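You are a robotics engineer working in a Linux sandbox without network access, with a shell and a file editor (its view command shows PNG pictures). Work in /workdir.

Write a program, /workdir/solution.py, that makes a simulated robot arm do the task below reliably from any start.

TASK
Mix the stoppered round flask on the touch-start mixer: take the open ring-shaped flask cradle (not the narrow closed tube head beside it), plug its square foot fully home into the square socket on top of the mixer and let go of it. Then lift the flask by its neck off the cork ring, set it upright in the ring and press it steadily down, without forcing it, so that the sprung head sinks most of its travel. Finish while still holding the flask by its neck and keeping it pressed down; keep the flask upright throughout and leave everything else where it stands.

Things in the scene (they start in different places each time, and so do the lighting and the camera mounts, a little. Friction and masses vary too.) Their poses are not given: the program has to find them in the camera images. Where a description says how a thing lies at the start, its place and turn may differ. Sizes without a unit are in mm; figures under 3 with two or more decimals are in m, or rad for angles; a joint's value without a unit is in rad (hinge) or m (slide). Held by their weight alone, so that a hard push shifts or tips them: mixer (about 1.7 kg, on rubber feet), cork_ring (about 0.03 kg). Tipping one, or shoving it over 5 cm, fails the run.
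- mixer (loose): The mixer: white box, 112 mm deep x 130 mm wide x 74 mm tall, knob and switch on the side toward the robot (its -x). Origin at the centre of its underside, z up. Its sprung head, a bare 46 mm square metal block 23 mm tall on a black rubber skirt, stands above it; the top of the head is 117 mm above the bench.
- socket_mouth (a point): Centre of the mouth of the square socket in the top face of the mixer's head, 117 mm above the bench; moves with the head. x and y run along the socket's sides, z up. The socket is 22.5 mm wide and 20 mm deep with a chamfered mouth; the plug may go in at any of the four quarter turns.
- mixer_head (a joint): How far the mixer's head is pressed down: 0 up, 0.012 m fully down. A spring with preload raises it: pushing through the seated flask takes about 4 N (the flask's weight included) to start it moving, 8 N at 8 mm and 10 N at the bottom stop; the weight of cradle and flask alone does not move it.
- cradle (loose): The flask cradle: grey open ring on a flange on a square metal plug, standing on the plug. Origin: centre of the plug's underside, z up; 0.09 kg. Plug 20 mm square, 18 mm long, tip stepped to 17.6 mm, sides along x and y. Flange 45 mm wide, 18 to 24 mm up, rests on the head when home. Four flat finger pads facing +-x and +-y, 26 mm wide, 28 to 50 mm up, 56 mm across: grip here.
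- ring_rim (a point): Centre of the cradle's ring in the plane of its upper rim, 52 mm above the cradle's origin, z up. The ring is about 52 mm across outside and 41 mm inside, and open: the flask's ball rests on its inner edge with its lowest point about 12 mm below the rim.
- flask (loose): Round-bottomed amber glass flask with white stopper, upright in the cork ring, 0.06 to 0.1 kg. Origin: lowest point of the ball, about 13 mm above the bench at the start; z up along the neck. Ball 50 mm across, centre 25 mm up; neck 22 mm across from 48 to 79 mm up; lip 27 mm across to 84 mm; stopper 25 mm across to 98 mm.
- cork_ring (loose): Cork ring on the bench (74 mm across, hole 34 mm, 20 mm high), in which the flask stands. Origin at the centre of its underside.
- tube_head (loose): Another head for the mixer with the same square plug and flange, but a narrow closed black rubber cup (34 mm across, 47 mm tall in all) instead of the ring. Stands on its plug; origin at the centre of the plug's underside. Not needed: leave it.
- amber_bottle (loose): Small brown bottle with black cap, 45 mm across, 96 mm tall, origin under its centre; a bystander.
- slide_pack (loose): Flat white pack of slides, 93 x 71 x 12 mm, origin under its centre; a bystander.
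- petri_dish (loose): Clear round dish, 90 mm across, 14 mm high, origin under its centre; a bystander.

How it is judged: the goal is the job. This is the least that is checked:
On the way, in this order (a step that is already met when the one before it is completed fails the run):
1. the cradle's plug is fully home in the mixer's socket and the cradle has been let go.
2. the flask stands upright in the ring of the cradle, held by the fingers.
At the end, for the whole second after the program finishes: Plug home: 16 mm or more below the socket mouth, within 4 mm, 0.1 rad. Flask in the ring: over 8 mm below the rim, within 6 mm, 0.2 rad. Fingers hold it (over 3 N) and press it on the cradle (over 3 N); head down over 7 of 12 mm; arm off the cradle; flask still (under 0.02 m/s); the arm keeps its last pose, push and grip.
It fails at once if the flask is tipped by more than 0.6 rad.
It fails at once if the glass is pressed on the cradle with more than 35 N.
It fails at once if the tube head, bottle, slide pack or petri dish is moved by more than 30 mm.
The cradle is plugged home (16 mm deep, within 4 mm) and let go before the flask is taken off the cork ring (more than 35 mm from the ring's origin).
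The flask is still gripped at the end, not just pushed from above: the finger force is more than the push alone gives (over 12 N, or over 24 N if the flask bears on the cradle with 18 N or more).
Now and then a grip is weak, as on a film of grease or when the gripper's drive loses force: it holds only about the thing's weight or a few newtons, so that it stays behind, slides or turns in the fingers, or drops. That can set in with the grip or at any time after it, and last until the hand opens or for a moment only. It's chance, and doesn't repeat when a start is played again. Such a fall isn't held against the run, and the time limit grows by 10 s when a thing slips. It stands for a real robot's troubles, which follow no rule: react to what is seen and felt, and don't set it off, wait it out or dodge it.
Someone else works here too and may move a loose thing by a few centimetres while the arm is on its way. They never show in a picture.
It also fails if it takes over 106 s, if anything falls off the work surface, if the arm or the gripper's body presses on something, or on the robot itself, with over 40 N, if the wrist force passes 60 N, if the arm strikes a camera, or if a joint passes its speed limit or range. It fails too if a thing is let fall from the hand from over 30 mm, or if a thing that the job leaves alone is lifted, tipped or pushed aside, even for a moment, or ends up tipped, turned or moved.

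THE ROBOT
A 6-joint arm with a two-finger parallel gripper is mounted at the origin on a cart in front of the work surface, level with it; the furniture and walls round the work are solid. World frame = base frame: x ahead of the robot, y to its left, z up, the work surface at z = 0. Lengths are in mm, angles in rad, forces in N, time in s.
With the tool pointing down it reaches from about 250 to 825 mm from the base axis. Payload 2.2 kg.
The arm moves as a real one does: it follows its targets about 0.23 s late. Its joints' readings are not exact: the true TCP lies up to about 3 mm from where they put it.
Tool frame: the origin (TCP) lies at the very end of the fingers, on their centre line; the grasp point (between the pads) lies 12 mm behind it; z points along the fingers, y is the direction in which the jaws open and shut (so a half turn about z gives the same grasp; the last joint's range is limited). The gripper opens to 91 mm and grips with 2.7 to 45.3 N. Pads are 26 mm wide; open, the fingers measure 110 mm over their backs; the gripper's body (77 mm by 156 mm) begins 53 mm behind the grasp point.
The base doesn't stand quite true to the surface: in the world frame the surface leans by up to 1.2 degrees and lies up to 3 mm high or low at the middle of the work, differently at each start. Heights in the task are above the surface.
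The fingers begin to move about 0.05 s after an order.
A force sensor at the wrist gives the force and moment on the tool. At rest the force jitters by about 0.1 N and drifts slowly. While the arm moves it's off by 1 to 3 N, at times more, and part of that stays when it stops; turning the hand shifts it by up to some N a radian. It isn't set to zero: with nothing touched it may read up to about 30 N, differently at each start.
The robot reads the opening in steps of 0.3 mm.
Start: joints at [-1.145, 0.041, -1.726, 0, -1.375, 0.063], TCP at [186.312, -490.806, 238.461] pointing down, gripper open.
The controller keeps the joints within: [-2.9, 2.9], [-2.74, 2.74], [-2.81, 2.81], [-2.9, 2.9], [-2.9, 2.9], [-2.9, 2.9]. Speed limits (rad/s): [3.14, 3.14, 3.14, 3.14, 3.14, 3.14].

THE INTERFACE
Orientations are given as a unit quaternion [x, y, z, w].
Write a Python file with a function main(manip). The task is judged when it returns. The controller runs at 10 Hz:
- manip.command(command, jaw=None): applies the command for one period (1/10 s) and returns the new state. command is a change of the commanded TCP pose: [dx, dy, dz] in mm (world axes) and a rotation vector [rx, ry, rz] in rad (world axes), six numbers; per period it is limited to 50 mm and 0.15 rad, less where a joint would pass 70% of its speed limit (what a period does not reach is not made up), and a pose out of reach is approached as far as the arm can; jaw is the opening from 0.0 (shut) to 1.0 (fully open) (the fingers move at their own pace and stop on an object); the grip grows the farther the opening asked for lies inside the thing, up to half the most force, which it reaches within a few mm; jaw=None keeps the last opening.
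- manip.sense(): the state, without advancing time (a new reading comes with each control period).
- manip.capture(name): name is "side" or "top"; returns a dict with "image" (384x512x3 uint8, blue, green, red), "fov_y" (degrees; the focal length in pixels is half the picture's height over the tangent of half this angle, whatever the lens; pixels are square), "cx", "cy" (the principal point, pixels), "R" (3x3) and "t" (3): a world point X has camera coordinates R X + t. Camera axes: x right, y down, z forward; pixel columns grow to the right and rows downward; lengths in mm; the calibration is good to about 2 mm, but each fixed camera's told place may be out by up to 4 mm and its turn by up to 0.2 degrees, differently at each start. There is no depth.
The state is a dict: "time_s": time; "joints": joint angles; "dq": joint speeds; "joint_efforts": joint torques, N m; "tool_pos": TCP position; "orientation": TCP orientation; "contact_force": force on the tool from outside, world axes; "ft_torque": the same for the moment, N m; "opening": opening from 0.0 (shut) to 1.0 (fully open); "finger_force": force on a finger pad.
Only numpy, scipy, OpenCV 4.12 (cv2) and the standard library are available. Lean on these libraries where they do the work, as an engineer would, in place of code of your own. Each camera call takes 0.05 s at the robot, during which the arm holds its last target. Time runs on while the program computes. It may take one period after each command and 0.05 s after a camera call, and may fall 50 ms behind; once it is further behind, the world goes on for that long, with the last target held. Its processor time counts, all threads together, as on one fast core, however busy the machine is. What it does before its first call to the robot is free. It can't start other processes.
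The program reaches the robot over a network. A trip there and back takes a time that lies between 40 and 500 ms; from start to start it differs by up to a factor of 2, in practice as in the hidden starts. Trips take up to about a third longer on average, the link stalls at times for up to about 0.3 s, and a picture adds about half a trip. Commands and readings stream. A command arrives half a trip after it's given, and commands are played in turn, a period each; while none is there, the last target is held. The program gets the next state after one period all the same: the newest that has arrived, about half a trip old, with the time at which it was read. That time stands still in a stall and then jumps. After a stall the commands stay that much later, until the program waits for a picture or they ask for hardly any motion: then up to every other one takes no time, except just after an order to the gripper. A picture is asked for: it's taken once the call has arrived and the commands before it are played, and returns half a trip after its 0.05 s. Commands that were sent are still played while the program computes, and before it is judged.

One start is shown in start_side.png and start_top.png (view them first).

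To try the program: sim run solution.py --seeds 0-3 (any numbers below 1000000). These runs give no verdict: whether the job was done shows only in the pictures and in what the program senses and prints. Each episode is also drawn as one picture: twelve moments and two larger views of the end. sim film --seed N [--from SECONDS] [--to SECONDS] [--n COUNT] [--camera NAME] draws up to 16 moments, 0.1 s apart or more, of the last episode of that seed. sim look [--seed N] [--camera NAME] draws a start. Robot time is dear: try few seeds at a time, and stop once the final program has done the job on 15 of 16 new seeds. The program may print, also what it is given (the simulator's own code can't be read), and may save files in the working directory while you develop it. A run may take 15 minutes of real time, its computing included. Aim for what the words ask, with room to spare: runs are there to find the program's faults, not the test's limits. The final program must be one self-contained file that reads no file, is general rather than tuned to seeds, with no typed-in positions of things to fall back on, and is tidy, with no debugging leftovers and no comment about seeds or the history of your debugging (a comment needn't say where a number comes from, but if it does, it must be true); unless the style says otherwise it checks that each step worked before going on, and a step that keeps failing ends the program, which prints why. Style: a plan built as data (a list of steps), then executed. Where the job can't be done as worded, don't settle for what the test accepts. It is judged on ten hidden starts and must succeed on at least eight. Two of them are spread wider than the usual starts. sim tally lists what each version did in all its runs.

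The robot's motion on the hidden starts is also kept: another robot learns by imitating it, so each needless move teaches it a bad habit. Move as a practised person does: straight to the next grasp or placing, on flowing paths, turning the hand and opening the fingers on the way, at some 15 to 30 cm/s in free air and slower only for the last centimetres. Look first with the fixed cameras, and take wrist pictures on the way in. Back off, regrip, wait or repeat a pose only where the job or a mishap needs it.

View /workdir/start_side.png

View /workdir/start_top.png

```bash
cd /workdir; ls -la; sim --help; sim run --help; sim look --help; sim film --help; python3 -V; nproc
```

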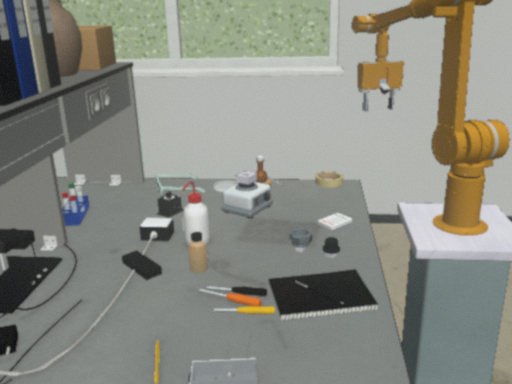

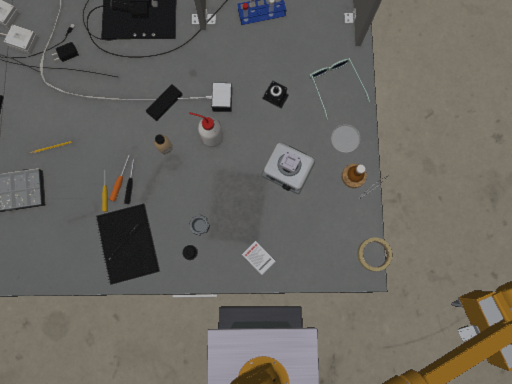

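```text
total 528
drwxr-xr-x  3 agent agent   4096 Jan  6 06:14 .
drwxr-xr-x 23 root  root    4096 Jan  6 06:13 ..
drwxr-xr-x  2 agent agent   4096 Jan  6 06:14 pics
-rw-r--r--  1 agent agent 287134 Jan  1  1970 start_side.png
-rw-r--r--  1 agent agent 233762 Jan  1  1970 start_top.png
usage: sim [-h] {run,look,film,tally} ...

positional arguments:
  {run,look,film,tally}

options:
  -h, --help            show this help message and exit
usage: sim run [-h] [--seeds SEEDS] [--film] program

positional arguments:
  program

options:
  -h, --help     show this help message and exit
  --seeds SEEDS
  --film
usage: sim look [-h] [--seed SEED] [--camera CAMERA]

options:
  -h, --help       show this help message and exit
  --seed SEED
  --camera CAMERA
usage: sim film [-h] [--seed SEED] [--from START] [--to STOP] [--n N]
                [--camera CAMERA]

options:
  -h, --help       show this help message and exit
  --seed SEED
  --from START
  --to STOP
  --n N
  --camera CAMERA
Python 3.13.15
4
```

```bash
cd /workdir; sim look --seed 1; sim look --seed 2 --camera top; ls -la pics; sim tally; python3 -c "import cv2,scipy,numpy;print(cv2.__version__,scipy.__version__,numpy.__version__)"; pip list 2>/dev/null
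```

```text
picture: /workdir/pics/look_1.png
picture: /workdir/pics/look_2.png
total 524
drwxr-xr-x 2 agent agent   4096 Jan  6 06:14 .
drwxr-xr-x 3 agent agent   4096 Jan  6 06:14 ..
-rw-r--r-- 1 agent agent 289238 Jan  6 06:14 look_1.png
-rw-r--r-- 1 agent agent 236954 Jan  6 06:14 look_2.png
no runs yet
4.12.0 1.16.1 2.3.5
```

```bash
cd /workdir; mkdir -p data; cat > grab.py <<'E'
import numpy as np, pickle, os, time
def main(manip):
    out={'s0':manip.sense()}
    for n in ('top','side'):
        out[n]=[manip.capture(n) for _ in range(2)]
        print(n, manip.sense()['time_s'])
    out['s1']=manip.sense()
    k=len([f for f in os.listdir('data') if f.startswith('g')])
    print(k, out['s0'])
    for n in ('top','side'):
        print({a:b for a,b in out[n][0].items() if a!='image'})
    pickle.dump(out,open('data/g_%d.pkl'%int(time.time()*1000),'wb'))
E
time sim run grab.py --seeds 0-1; ls data pics
```

```text
seed 0: ran (2.77 s)
  peaks (forces smoothed over 0.04 s; joint_speed as a share of its limit): {'wrist_N': 0.01, 'joint_speed': 0.0}
  printed:
    top 0.6
    side 1.3417
    1 {'time_s': 0.0, 'joints': array([-1.14539762e+00,  4.16224360e-02, -1.72705337e+00,  1.35757943e-04,
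           -1.37460051e+00,  6.25899077e-02]), 'dq': array([ 1.10042195e-03, -5.95310533e-04, -2.09426267e-03, -8.27171844e-04,
           -1.81329950e-03,  9.31421278e-05]), 'joint_efforts': array([-7.11121678e-02, -1.36459444e+01,  1.27998293e+01, -4.67171028e-01,
           -1.67342418e-03,  2.15365100e-03]), 'tool_pos': array([ 186.18769093, -490.43229073,  237.64514669]), 'orientation': array([ 8.23066150e-01, -5.67944891e-01, -6.87134324e-04, -4.90875059e-04]), 'contact_force': array([  3.32819486,   6.38970706, -10.70230711]), 'ft_torque': array([ 0.20862701, -0.01211826,  0.05896469]), 'finger_force': 0.0, 'opening': 0.9984559789750328}
    {'fov_y': 44.80599976052217, 'cx': 257.4094423727914, 'cy': 189.52859683576807, 'R': array([[-0.00311995, -0.99994609, -0.00990384],
           [-0.97907514,  0.00506974, -0.20343593],
           [ 0.20347517,  0.00906189, -0.97903817]]), 't': array([  26.3488789 ,  576.02919057, 1294.18237993])}
    {'fov_y': 40.98919014862296, 'cx': 256.86760011263624, 'cy': 187.13133318931466, 'R': array([[-0.9944993 , -0.10369871, -0.01475518],
           [-0.02384812,  0.36134161, -0.93212848],
           [ 0.10199219, -0.92664924, -0.36182699]]), 't': array([ 548.0692968 ,  106.86601958, 1462.9694911 ])}
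seed 1: ran (2.65 s)
  peaks (forces smoothed over 0.04 s; joint_speed as a share of its limit): {'wrist_N': 0.02, 'joint_speed': 0.0}
  printed:
    top 0.575
    side 1.25
    0 {'time_s': 0.0, 'joints': array([-1.14541616e+00,  4.16299733e-02, -1.72705854e+00,  1.20798548e-04,
           -1.37459644e+00,  6.26021008e-02]), 'dq': array([-0.00047862,  0.00044079, -0.00135235, -0.00039689,  0.00185035,
            0.00190979]), 'joint_efforts': array([ 2.14610835e-01, -1.37309565e+01,  1.27824350e+01, -4.32199671e-01,
           -3.26966412e-03,  5.32887505e-03]), 'tool_pos': array([ 186.17424609, -490.4368251 ,  237.63921804]), 'orientation': array([ 8.23058251e-01, -5.67956333e-01, -6.94610022e-04, -4.86814477e-04]), 'contact_force': array([ 0.9495762 , -6.09654461, -2.75987089]), 'ft_torque': array([0.02705166, 0.00692976, 0.01283083]), 'finger_force': 0.0, 'opening': 0.9984559789750328}
    {'fov_y': 44.80599976052217, 'cx': 257.4094423727914, 'cy': 189.52859683576807, 'R': array([[-0.01899395, -0.99980104,  0.00609205],
           [-0.98639686,  0.01774353, -0.16342096],
           [ 0.16328035, -0.00911319, -0.98653762]]), 't': array([  14.93036009,  546.58016622, 1311.05093873])}
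    {'fov_y': 40.98919014862296, 'cx': 256.86760011263624, 'cy': 187.13133318931466, 'R': array([[-0.99589063, -0.09015265,  0.00862295],
           [-0.04127246,  0.36704025, -0.929289  ],
           [ 0.0806129 , -0.9258261 , -0.36925276]]), 't': array([ 544.07313586,  105.81185468, 1486.86320795])}
2 run
data:
g_1799216109662.pkl
g_1799216110768.pkl

pics:
look_1.png
look_2.png

real	0m21.286s
user	0m0.056s
sys	0m0.020s
```

```bash
cd /workdir; rm data/*; cat > grab.py <<'E'
import numpy as np, pickle, os, time
def main(manip):
    out={'s0':manip.sense()}
    for n in ('top','side'):
        out[n]=[manip.capture(n) for _ in range(2)]
    k='%d'%(abs(out['top'][0]['t'][0])*1e6)
    print('KEY',k, manip.sense()['time_s'])
    pickle.dump(out,open('data/k_%s.pkl'%k,'wb'))
E
cat > ren.py <<'E'
import sys,re,os
s=None
for l in sys.stdin:
    m=re.match(r'seed (\d+)',l)
    if m: s=int(m.group(1))
    m=re.search(r'KEY (\d+)',l)
    if m and os.path.exists('data/k_%s.pkl'%m.group(1)): os.rename('data/k_%s.pkl'%m.group(1),'data/s%d.pkl'%s)
    print(l,end='')
E
time sim run grab.py --seeds 0-11 | python3 ren.py | grep KEY; ls data
cat > view.py <<'E'
import pickle,cv2,numpy as np,sys
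for cam in ('top','side'):
    ims=[pickle.load(open('data/s%d.pkl'%s,'rb'))[cam][0]['image'] for s in range(12)]
    cv2.imwrite('pics/all_%s.png'%cam,np.vstack([np.hstack(ims[i:i+4]) for i in (0,4,8)]))
E
python3 view.py
```

```text
    KEY 26348878 1.3417
    KEY 14930360 1.25
    KEY 28523625 1.8167
    KEY 20873322 1.9083
    KEY 46181516 1.8333
    KEY 29986338 1.4667
    KEY 8276843 1.9667
    KEY 4929295 2.0
    KEY 55607841 1.5333
    KEY 17400923 1.625
    KEY 5967057 1.525
    KEY 5301657 1.3167
s0.pkl
s1.pkl
s10.pkl
s11.pkl
s2.pkl
s3.pkl
s4.pkl
s5.pkl
s6.pkl
s7.pkl
s8.pkl
s9.pkl

real	1m12.023s
user	0m0.127s
sys	0m0.041s
```

View /workdir/pics/all_top.png

View /workdir/pics/all_side.png

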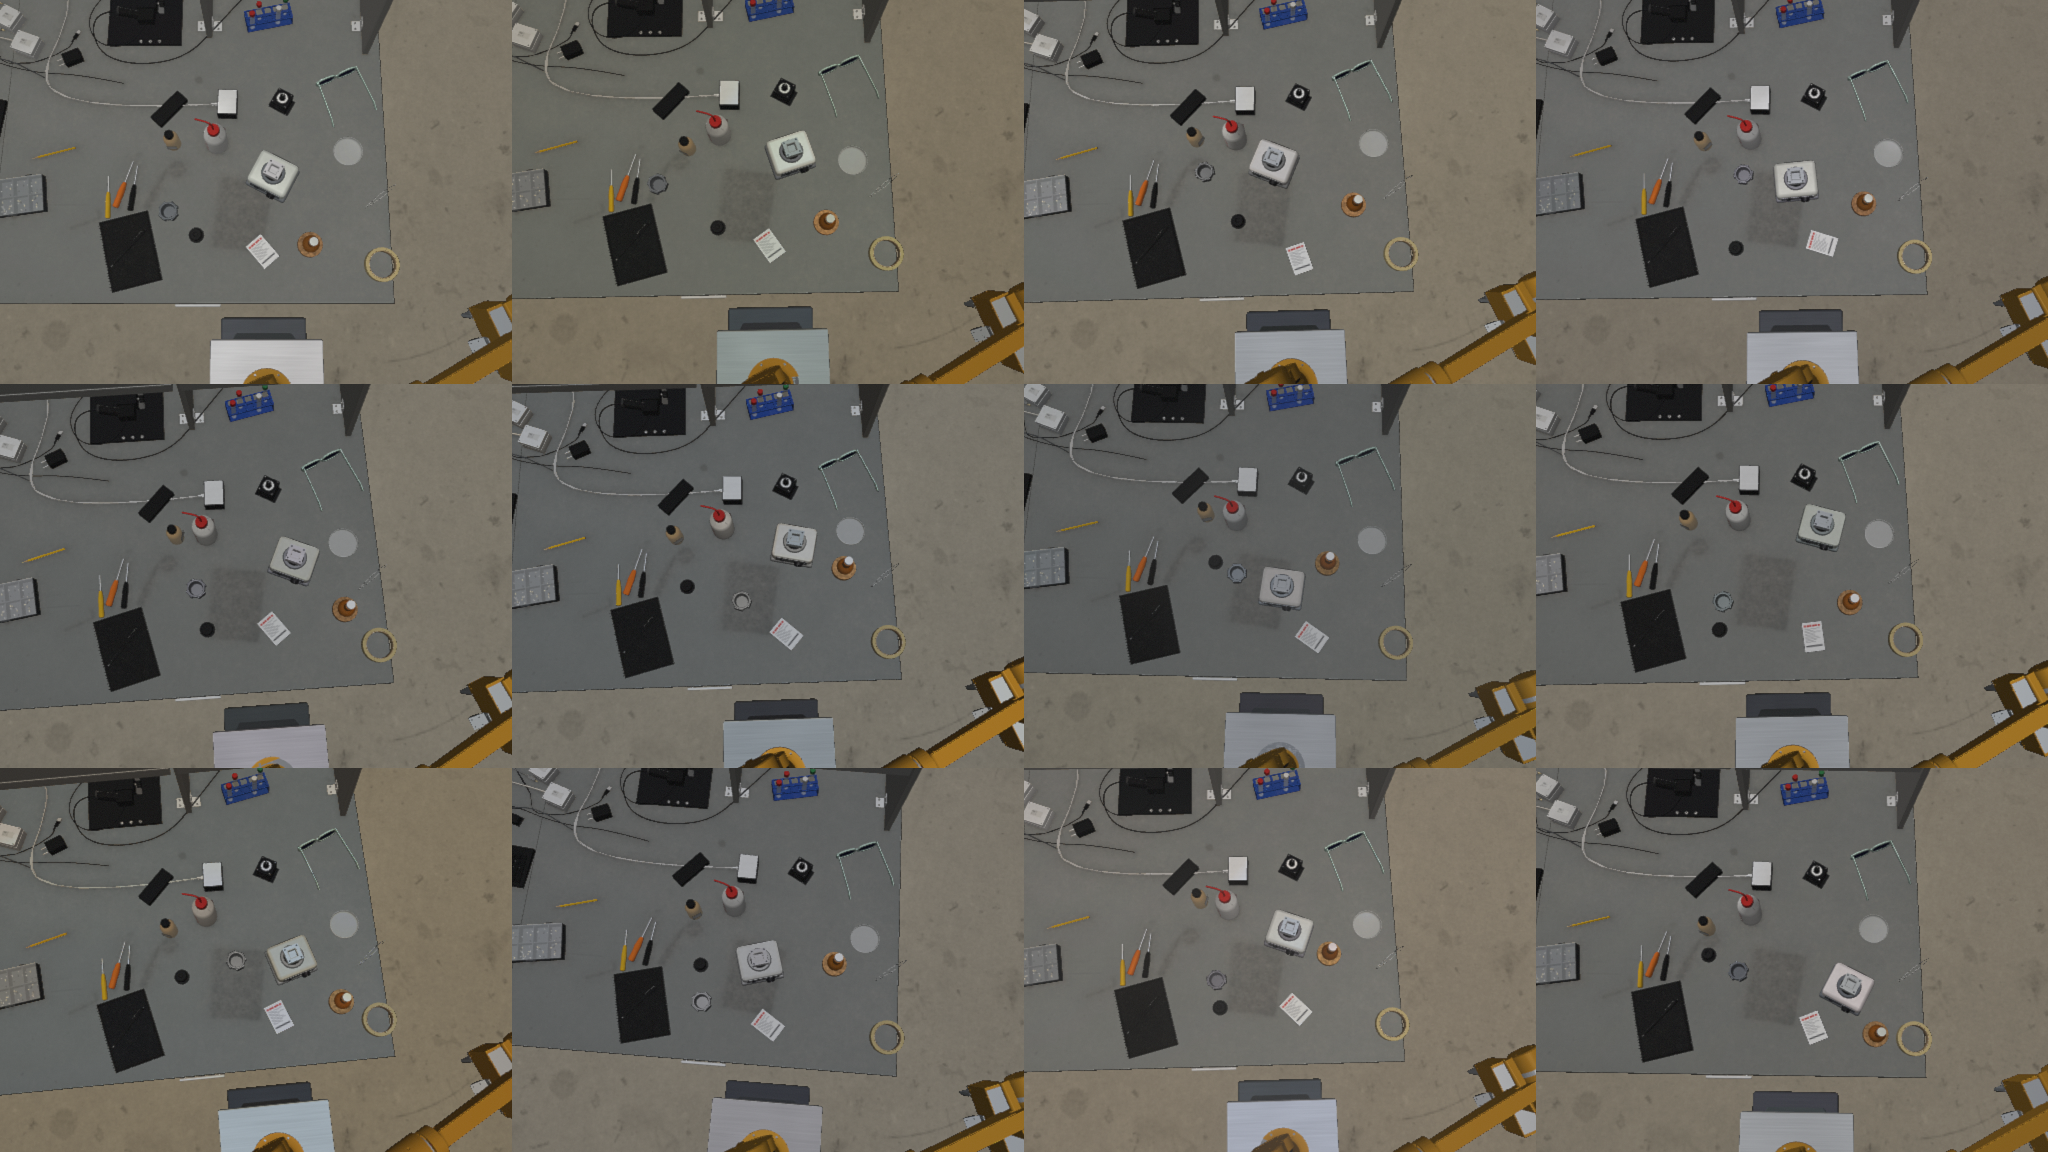

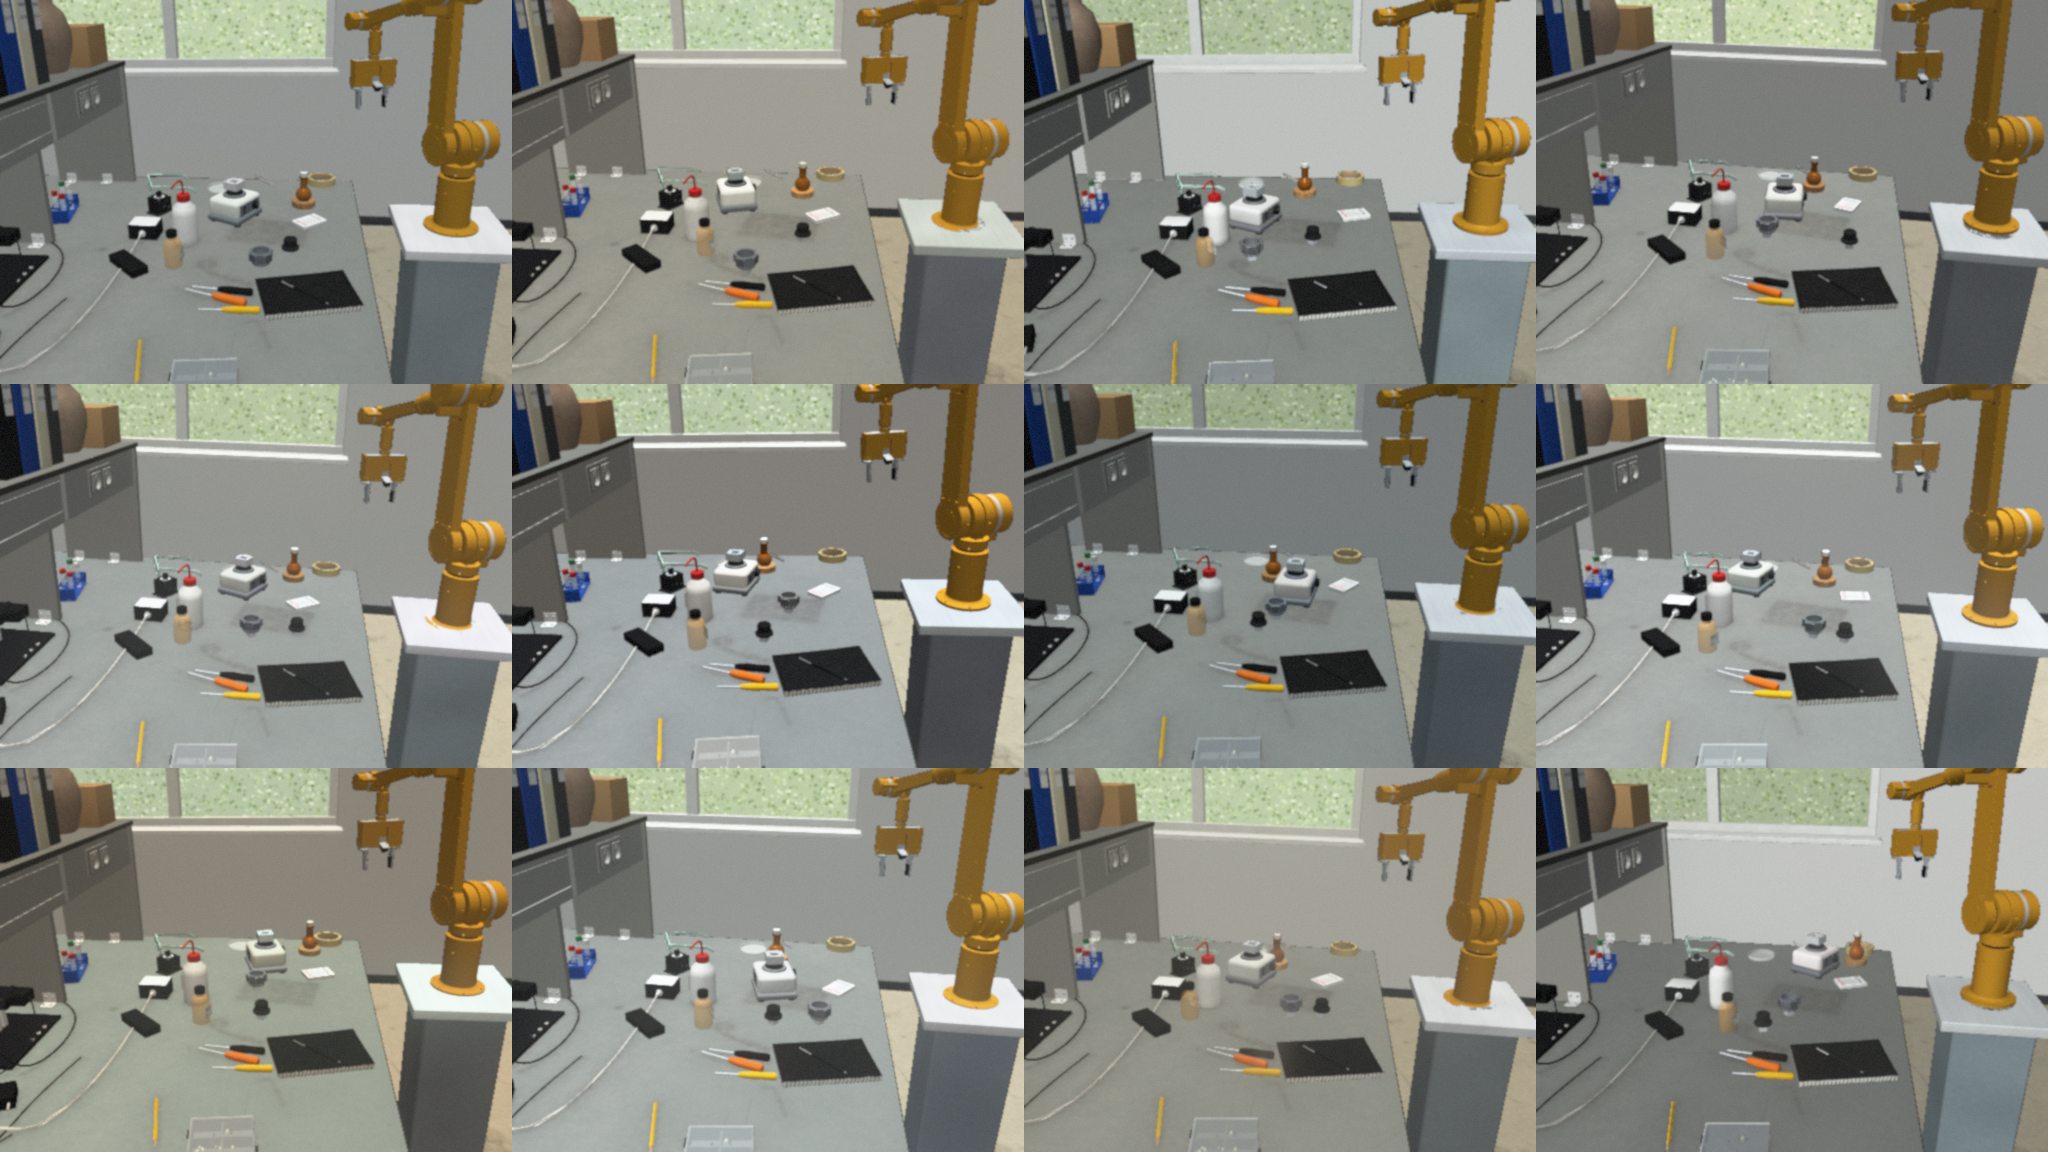

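```bash
cd /workdir; cat > zoom.py <<'E'
import pickle,cv2,numpy as np,sys
# rough top pixel positions read from the sheet
cr=[(169,211),(146,185),(181,172),(207,175),(197,205),(230,217),(213,189),(187,218),(236,193),(190,234),(193,212),(203,204)]
mx=[(274,172),(279,151),(249,160),(259,179),(295,173),(283,158),(258,201),(286,140),(292,188),(248,192),(265,162),(313,218)]
fl=[(310,243),(314,221),(329,204),(328,203),(345,224),(332,182),(303,177),(314,217),(341,232),(322,196),(305,184),(339,266)]
def K(c):
    f=192/np.tan(np.radians(c['fov_y'])/2);return np.array([[f,0,c['cx']],[0,f,c['cy']],[0,0,1]])
def back(c,uv,z):
    C=-c['R'].T@c['t'];d=c['R'].T@np.linalg.solve(K(c),[uv[0],uv[1],1]);return C+d*(z-C[2])/d[2]
def proj(c,X):
    p=K(c)@(c['R']@X+c['t']);return p[:2]/p[2]
def crop(im,uv,r,s):
    return cv2.resize(cv2.getRectSubPix(im,(2*r+1,2*r+1),(round(uv[0]),round(uv[1]))),(s,s),interpolation=cv2.INTER_CUBIC)
if __name__=='__main__':
  for name,L,z,r in (('cr',cr,45,17),('mx',mx,110,36),('fl',fl,40,26)):
    T=[];S=[]
    for s in range(12):
        d=pickle.load(open('data/s%d.pkl'%s,'rb'));t=d['top'][0];sd=d['side'][0]
        X=back(t,L[s],z);print(name,s,X.round(), (-t['R'].T@t['t']).round(),(-sd['R'].T@sd['t']).round())
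        X2=X.copy();X2[2]=z*0.7
        T.append(crop(t['image'],L[s],r,320));S.append(crop(sd['image'],proj(sd,X2),r,320))
    im=np.vstack([np.hstack(T[:6]),np.hstack(S[:6]),np.hstack(T[6:]),np.hstack(S[6:])])
    cv2.imwrite('pics/z_%s.png'%name,cv2.convertScaleAbs(im,alpha=1.4 if name=='cr' else 1.1))
  print((d['top'][0]['image'].astype(float)-d['top'][1]['image']).std(),(d['side'][0]['image'].astype(float)-d['side'][1]['image']).std())
E
python3 zoom.py
```

View /workdir/pics/z_cr.png

View /workdir/pics/z_mx.png

View /workdir/pics/z_fl.png

```text
cr 0 [517. 282.  45.] [ 301.   12. 1384.] [ 398. 1374.  637.]
cr 1 [566. 329.  45.] [ 325.   17. 1383.] [ 426. 1387.  643.]
cr 2 [623. 240.  45.] [ 282.  -10. 1404.] [ 418. 1371.  655.]
cr 3 [605. 163.  45.] [2.750e+02 1.000e+00 1.393e+03] [ 385. 1373.  635.]
cr 4 [553. 183.  45.] [ 320.   20. 1382.] [ 413. 1390.  643.]
cr 5 [492.  92.  45.] [ 277.   -9. 1406.] [ 429. 1366.  648.]
cr 6 [554. 137.  45.] [ 306.   -8. 1409.] [ 411. 1371.  652.]
cr 7 [472. 190.  45.] [ 291.    5. 1373.] [ 394. 1350.  633.]
cr 8 [569.  65.  45.] [ 287.   25. 1398.] [ 431. 1392.  632.]
cr 9 [422. 214.  45.] [ 291.   19. 1407.] [ 425. 1365.  619.]
cr 10 [503. 183.  45.] [3.100e+02 1.000e+00 1.414e+03] [ 421. 1395.  632.]
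cr 11 [534. 172.  45.] [ 269.   22. 1371.] [ 398. 1382.  609.]
mx 0 [616. -23. 110.] [ 301.   12. 1384.] [ 398. 1374.  637.]
mx 1 [645. -57. 110.] [ 325.   17. 1383.] [ 426. 1387.  643.]
mx 2 [635.  32. 110.] [ 282.  -10. 1404.] [ 418. 1371.  655.]
mx 3 [575.   8. 110.] [2.750e+02 1.000e+00 1.393e+03] [ 385. 1373.  635.]
mx 4 [ 613. -104.  110.] [ 320.   20. 1382.] [ 413. 1390.  643.]
mx 5 [648. -70. 110.] [ 277.   -9. 1406.] [ 429. 1366.  648.]
mx 6 [511.   2. 110.] [ 306.   -8. 1409.] [ 411. 1371.  652.]
mx 7 [681. -95. 110.] [ 291.    5. 1373.] [ 394. 1350.  633.]
mx 8 [554. -96. 110.] [ 287.   25. 1398.] [ 431. 1392.  632.]
mx 9 [547.  53. 110.] [ 291.   19. 1407.] [ 425. 1365.  619.]
mx 10 [633. -34. 110.] [3.100e+02 1.000e+00 1.414e+03] [ 421. 1395.  632.]
mx 11 [ 487. -139.  110.] [ 269.   22. 1371.] [ 398. 1382.  609.]
fl 0 [ 422. -127.   40.] [ 301.   12. 1384.] [ 398. 1374.  637.]
fl 1 [ 452. -157.   40.] [ 325.   17. 1383.] [ 426. 1387.  643.]
fl 2 [ 512. -199.   40.] [ 282.  -10. 1404.] [ 418. 1371.  655.]
fl 3 [ 516. -194.   40.] [2.750e+02 1.000e+00 1.393e+03] [ 385. 1373.  635.]
fl 4 [ 467. -241.   40.] [ 320.   20. 1382.] [ 413. 1390.  643.]
fl 5 [ 587. -216.   40.] [ 277.   -9. 1406.] [ 429. 1366.  648.]
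fl 6 [ 598. -131.   40.] [ 306.   -8. 1409.] [ 411. 1371.  652.]
fl 7 [ 471. -175.   40.] [ 291.    5. 1373.] [ 394. 1350.  633.]
fl 8 [ 424. -230.   40.] [ 287.   25. 1398.] [ 431. 1392.  632.]
fl 9 [ 567. -167.   40.] [ 291.   19. 1407.] [ 425. 1365.  619.]
fl 10 [ 579. -154.   40.] [3.100e+02 1.000e+00 1.414e+03] [ 421. 1395.  632.]
fl 11 [ 363. -220.   40.] [ 269.   22. 1371.] [ 398. 1382.  609.]
1.084314767197999 2.4538363958855545
```

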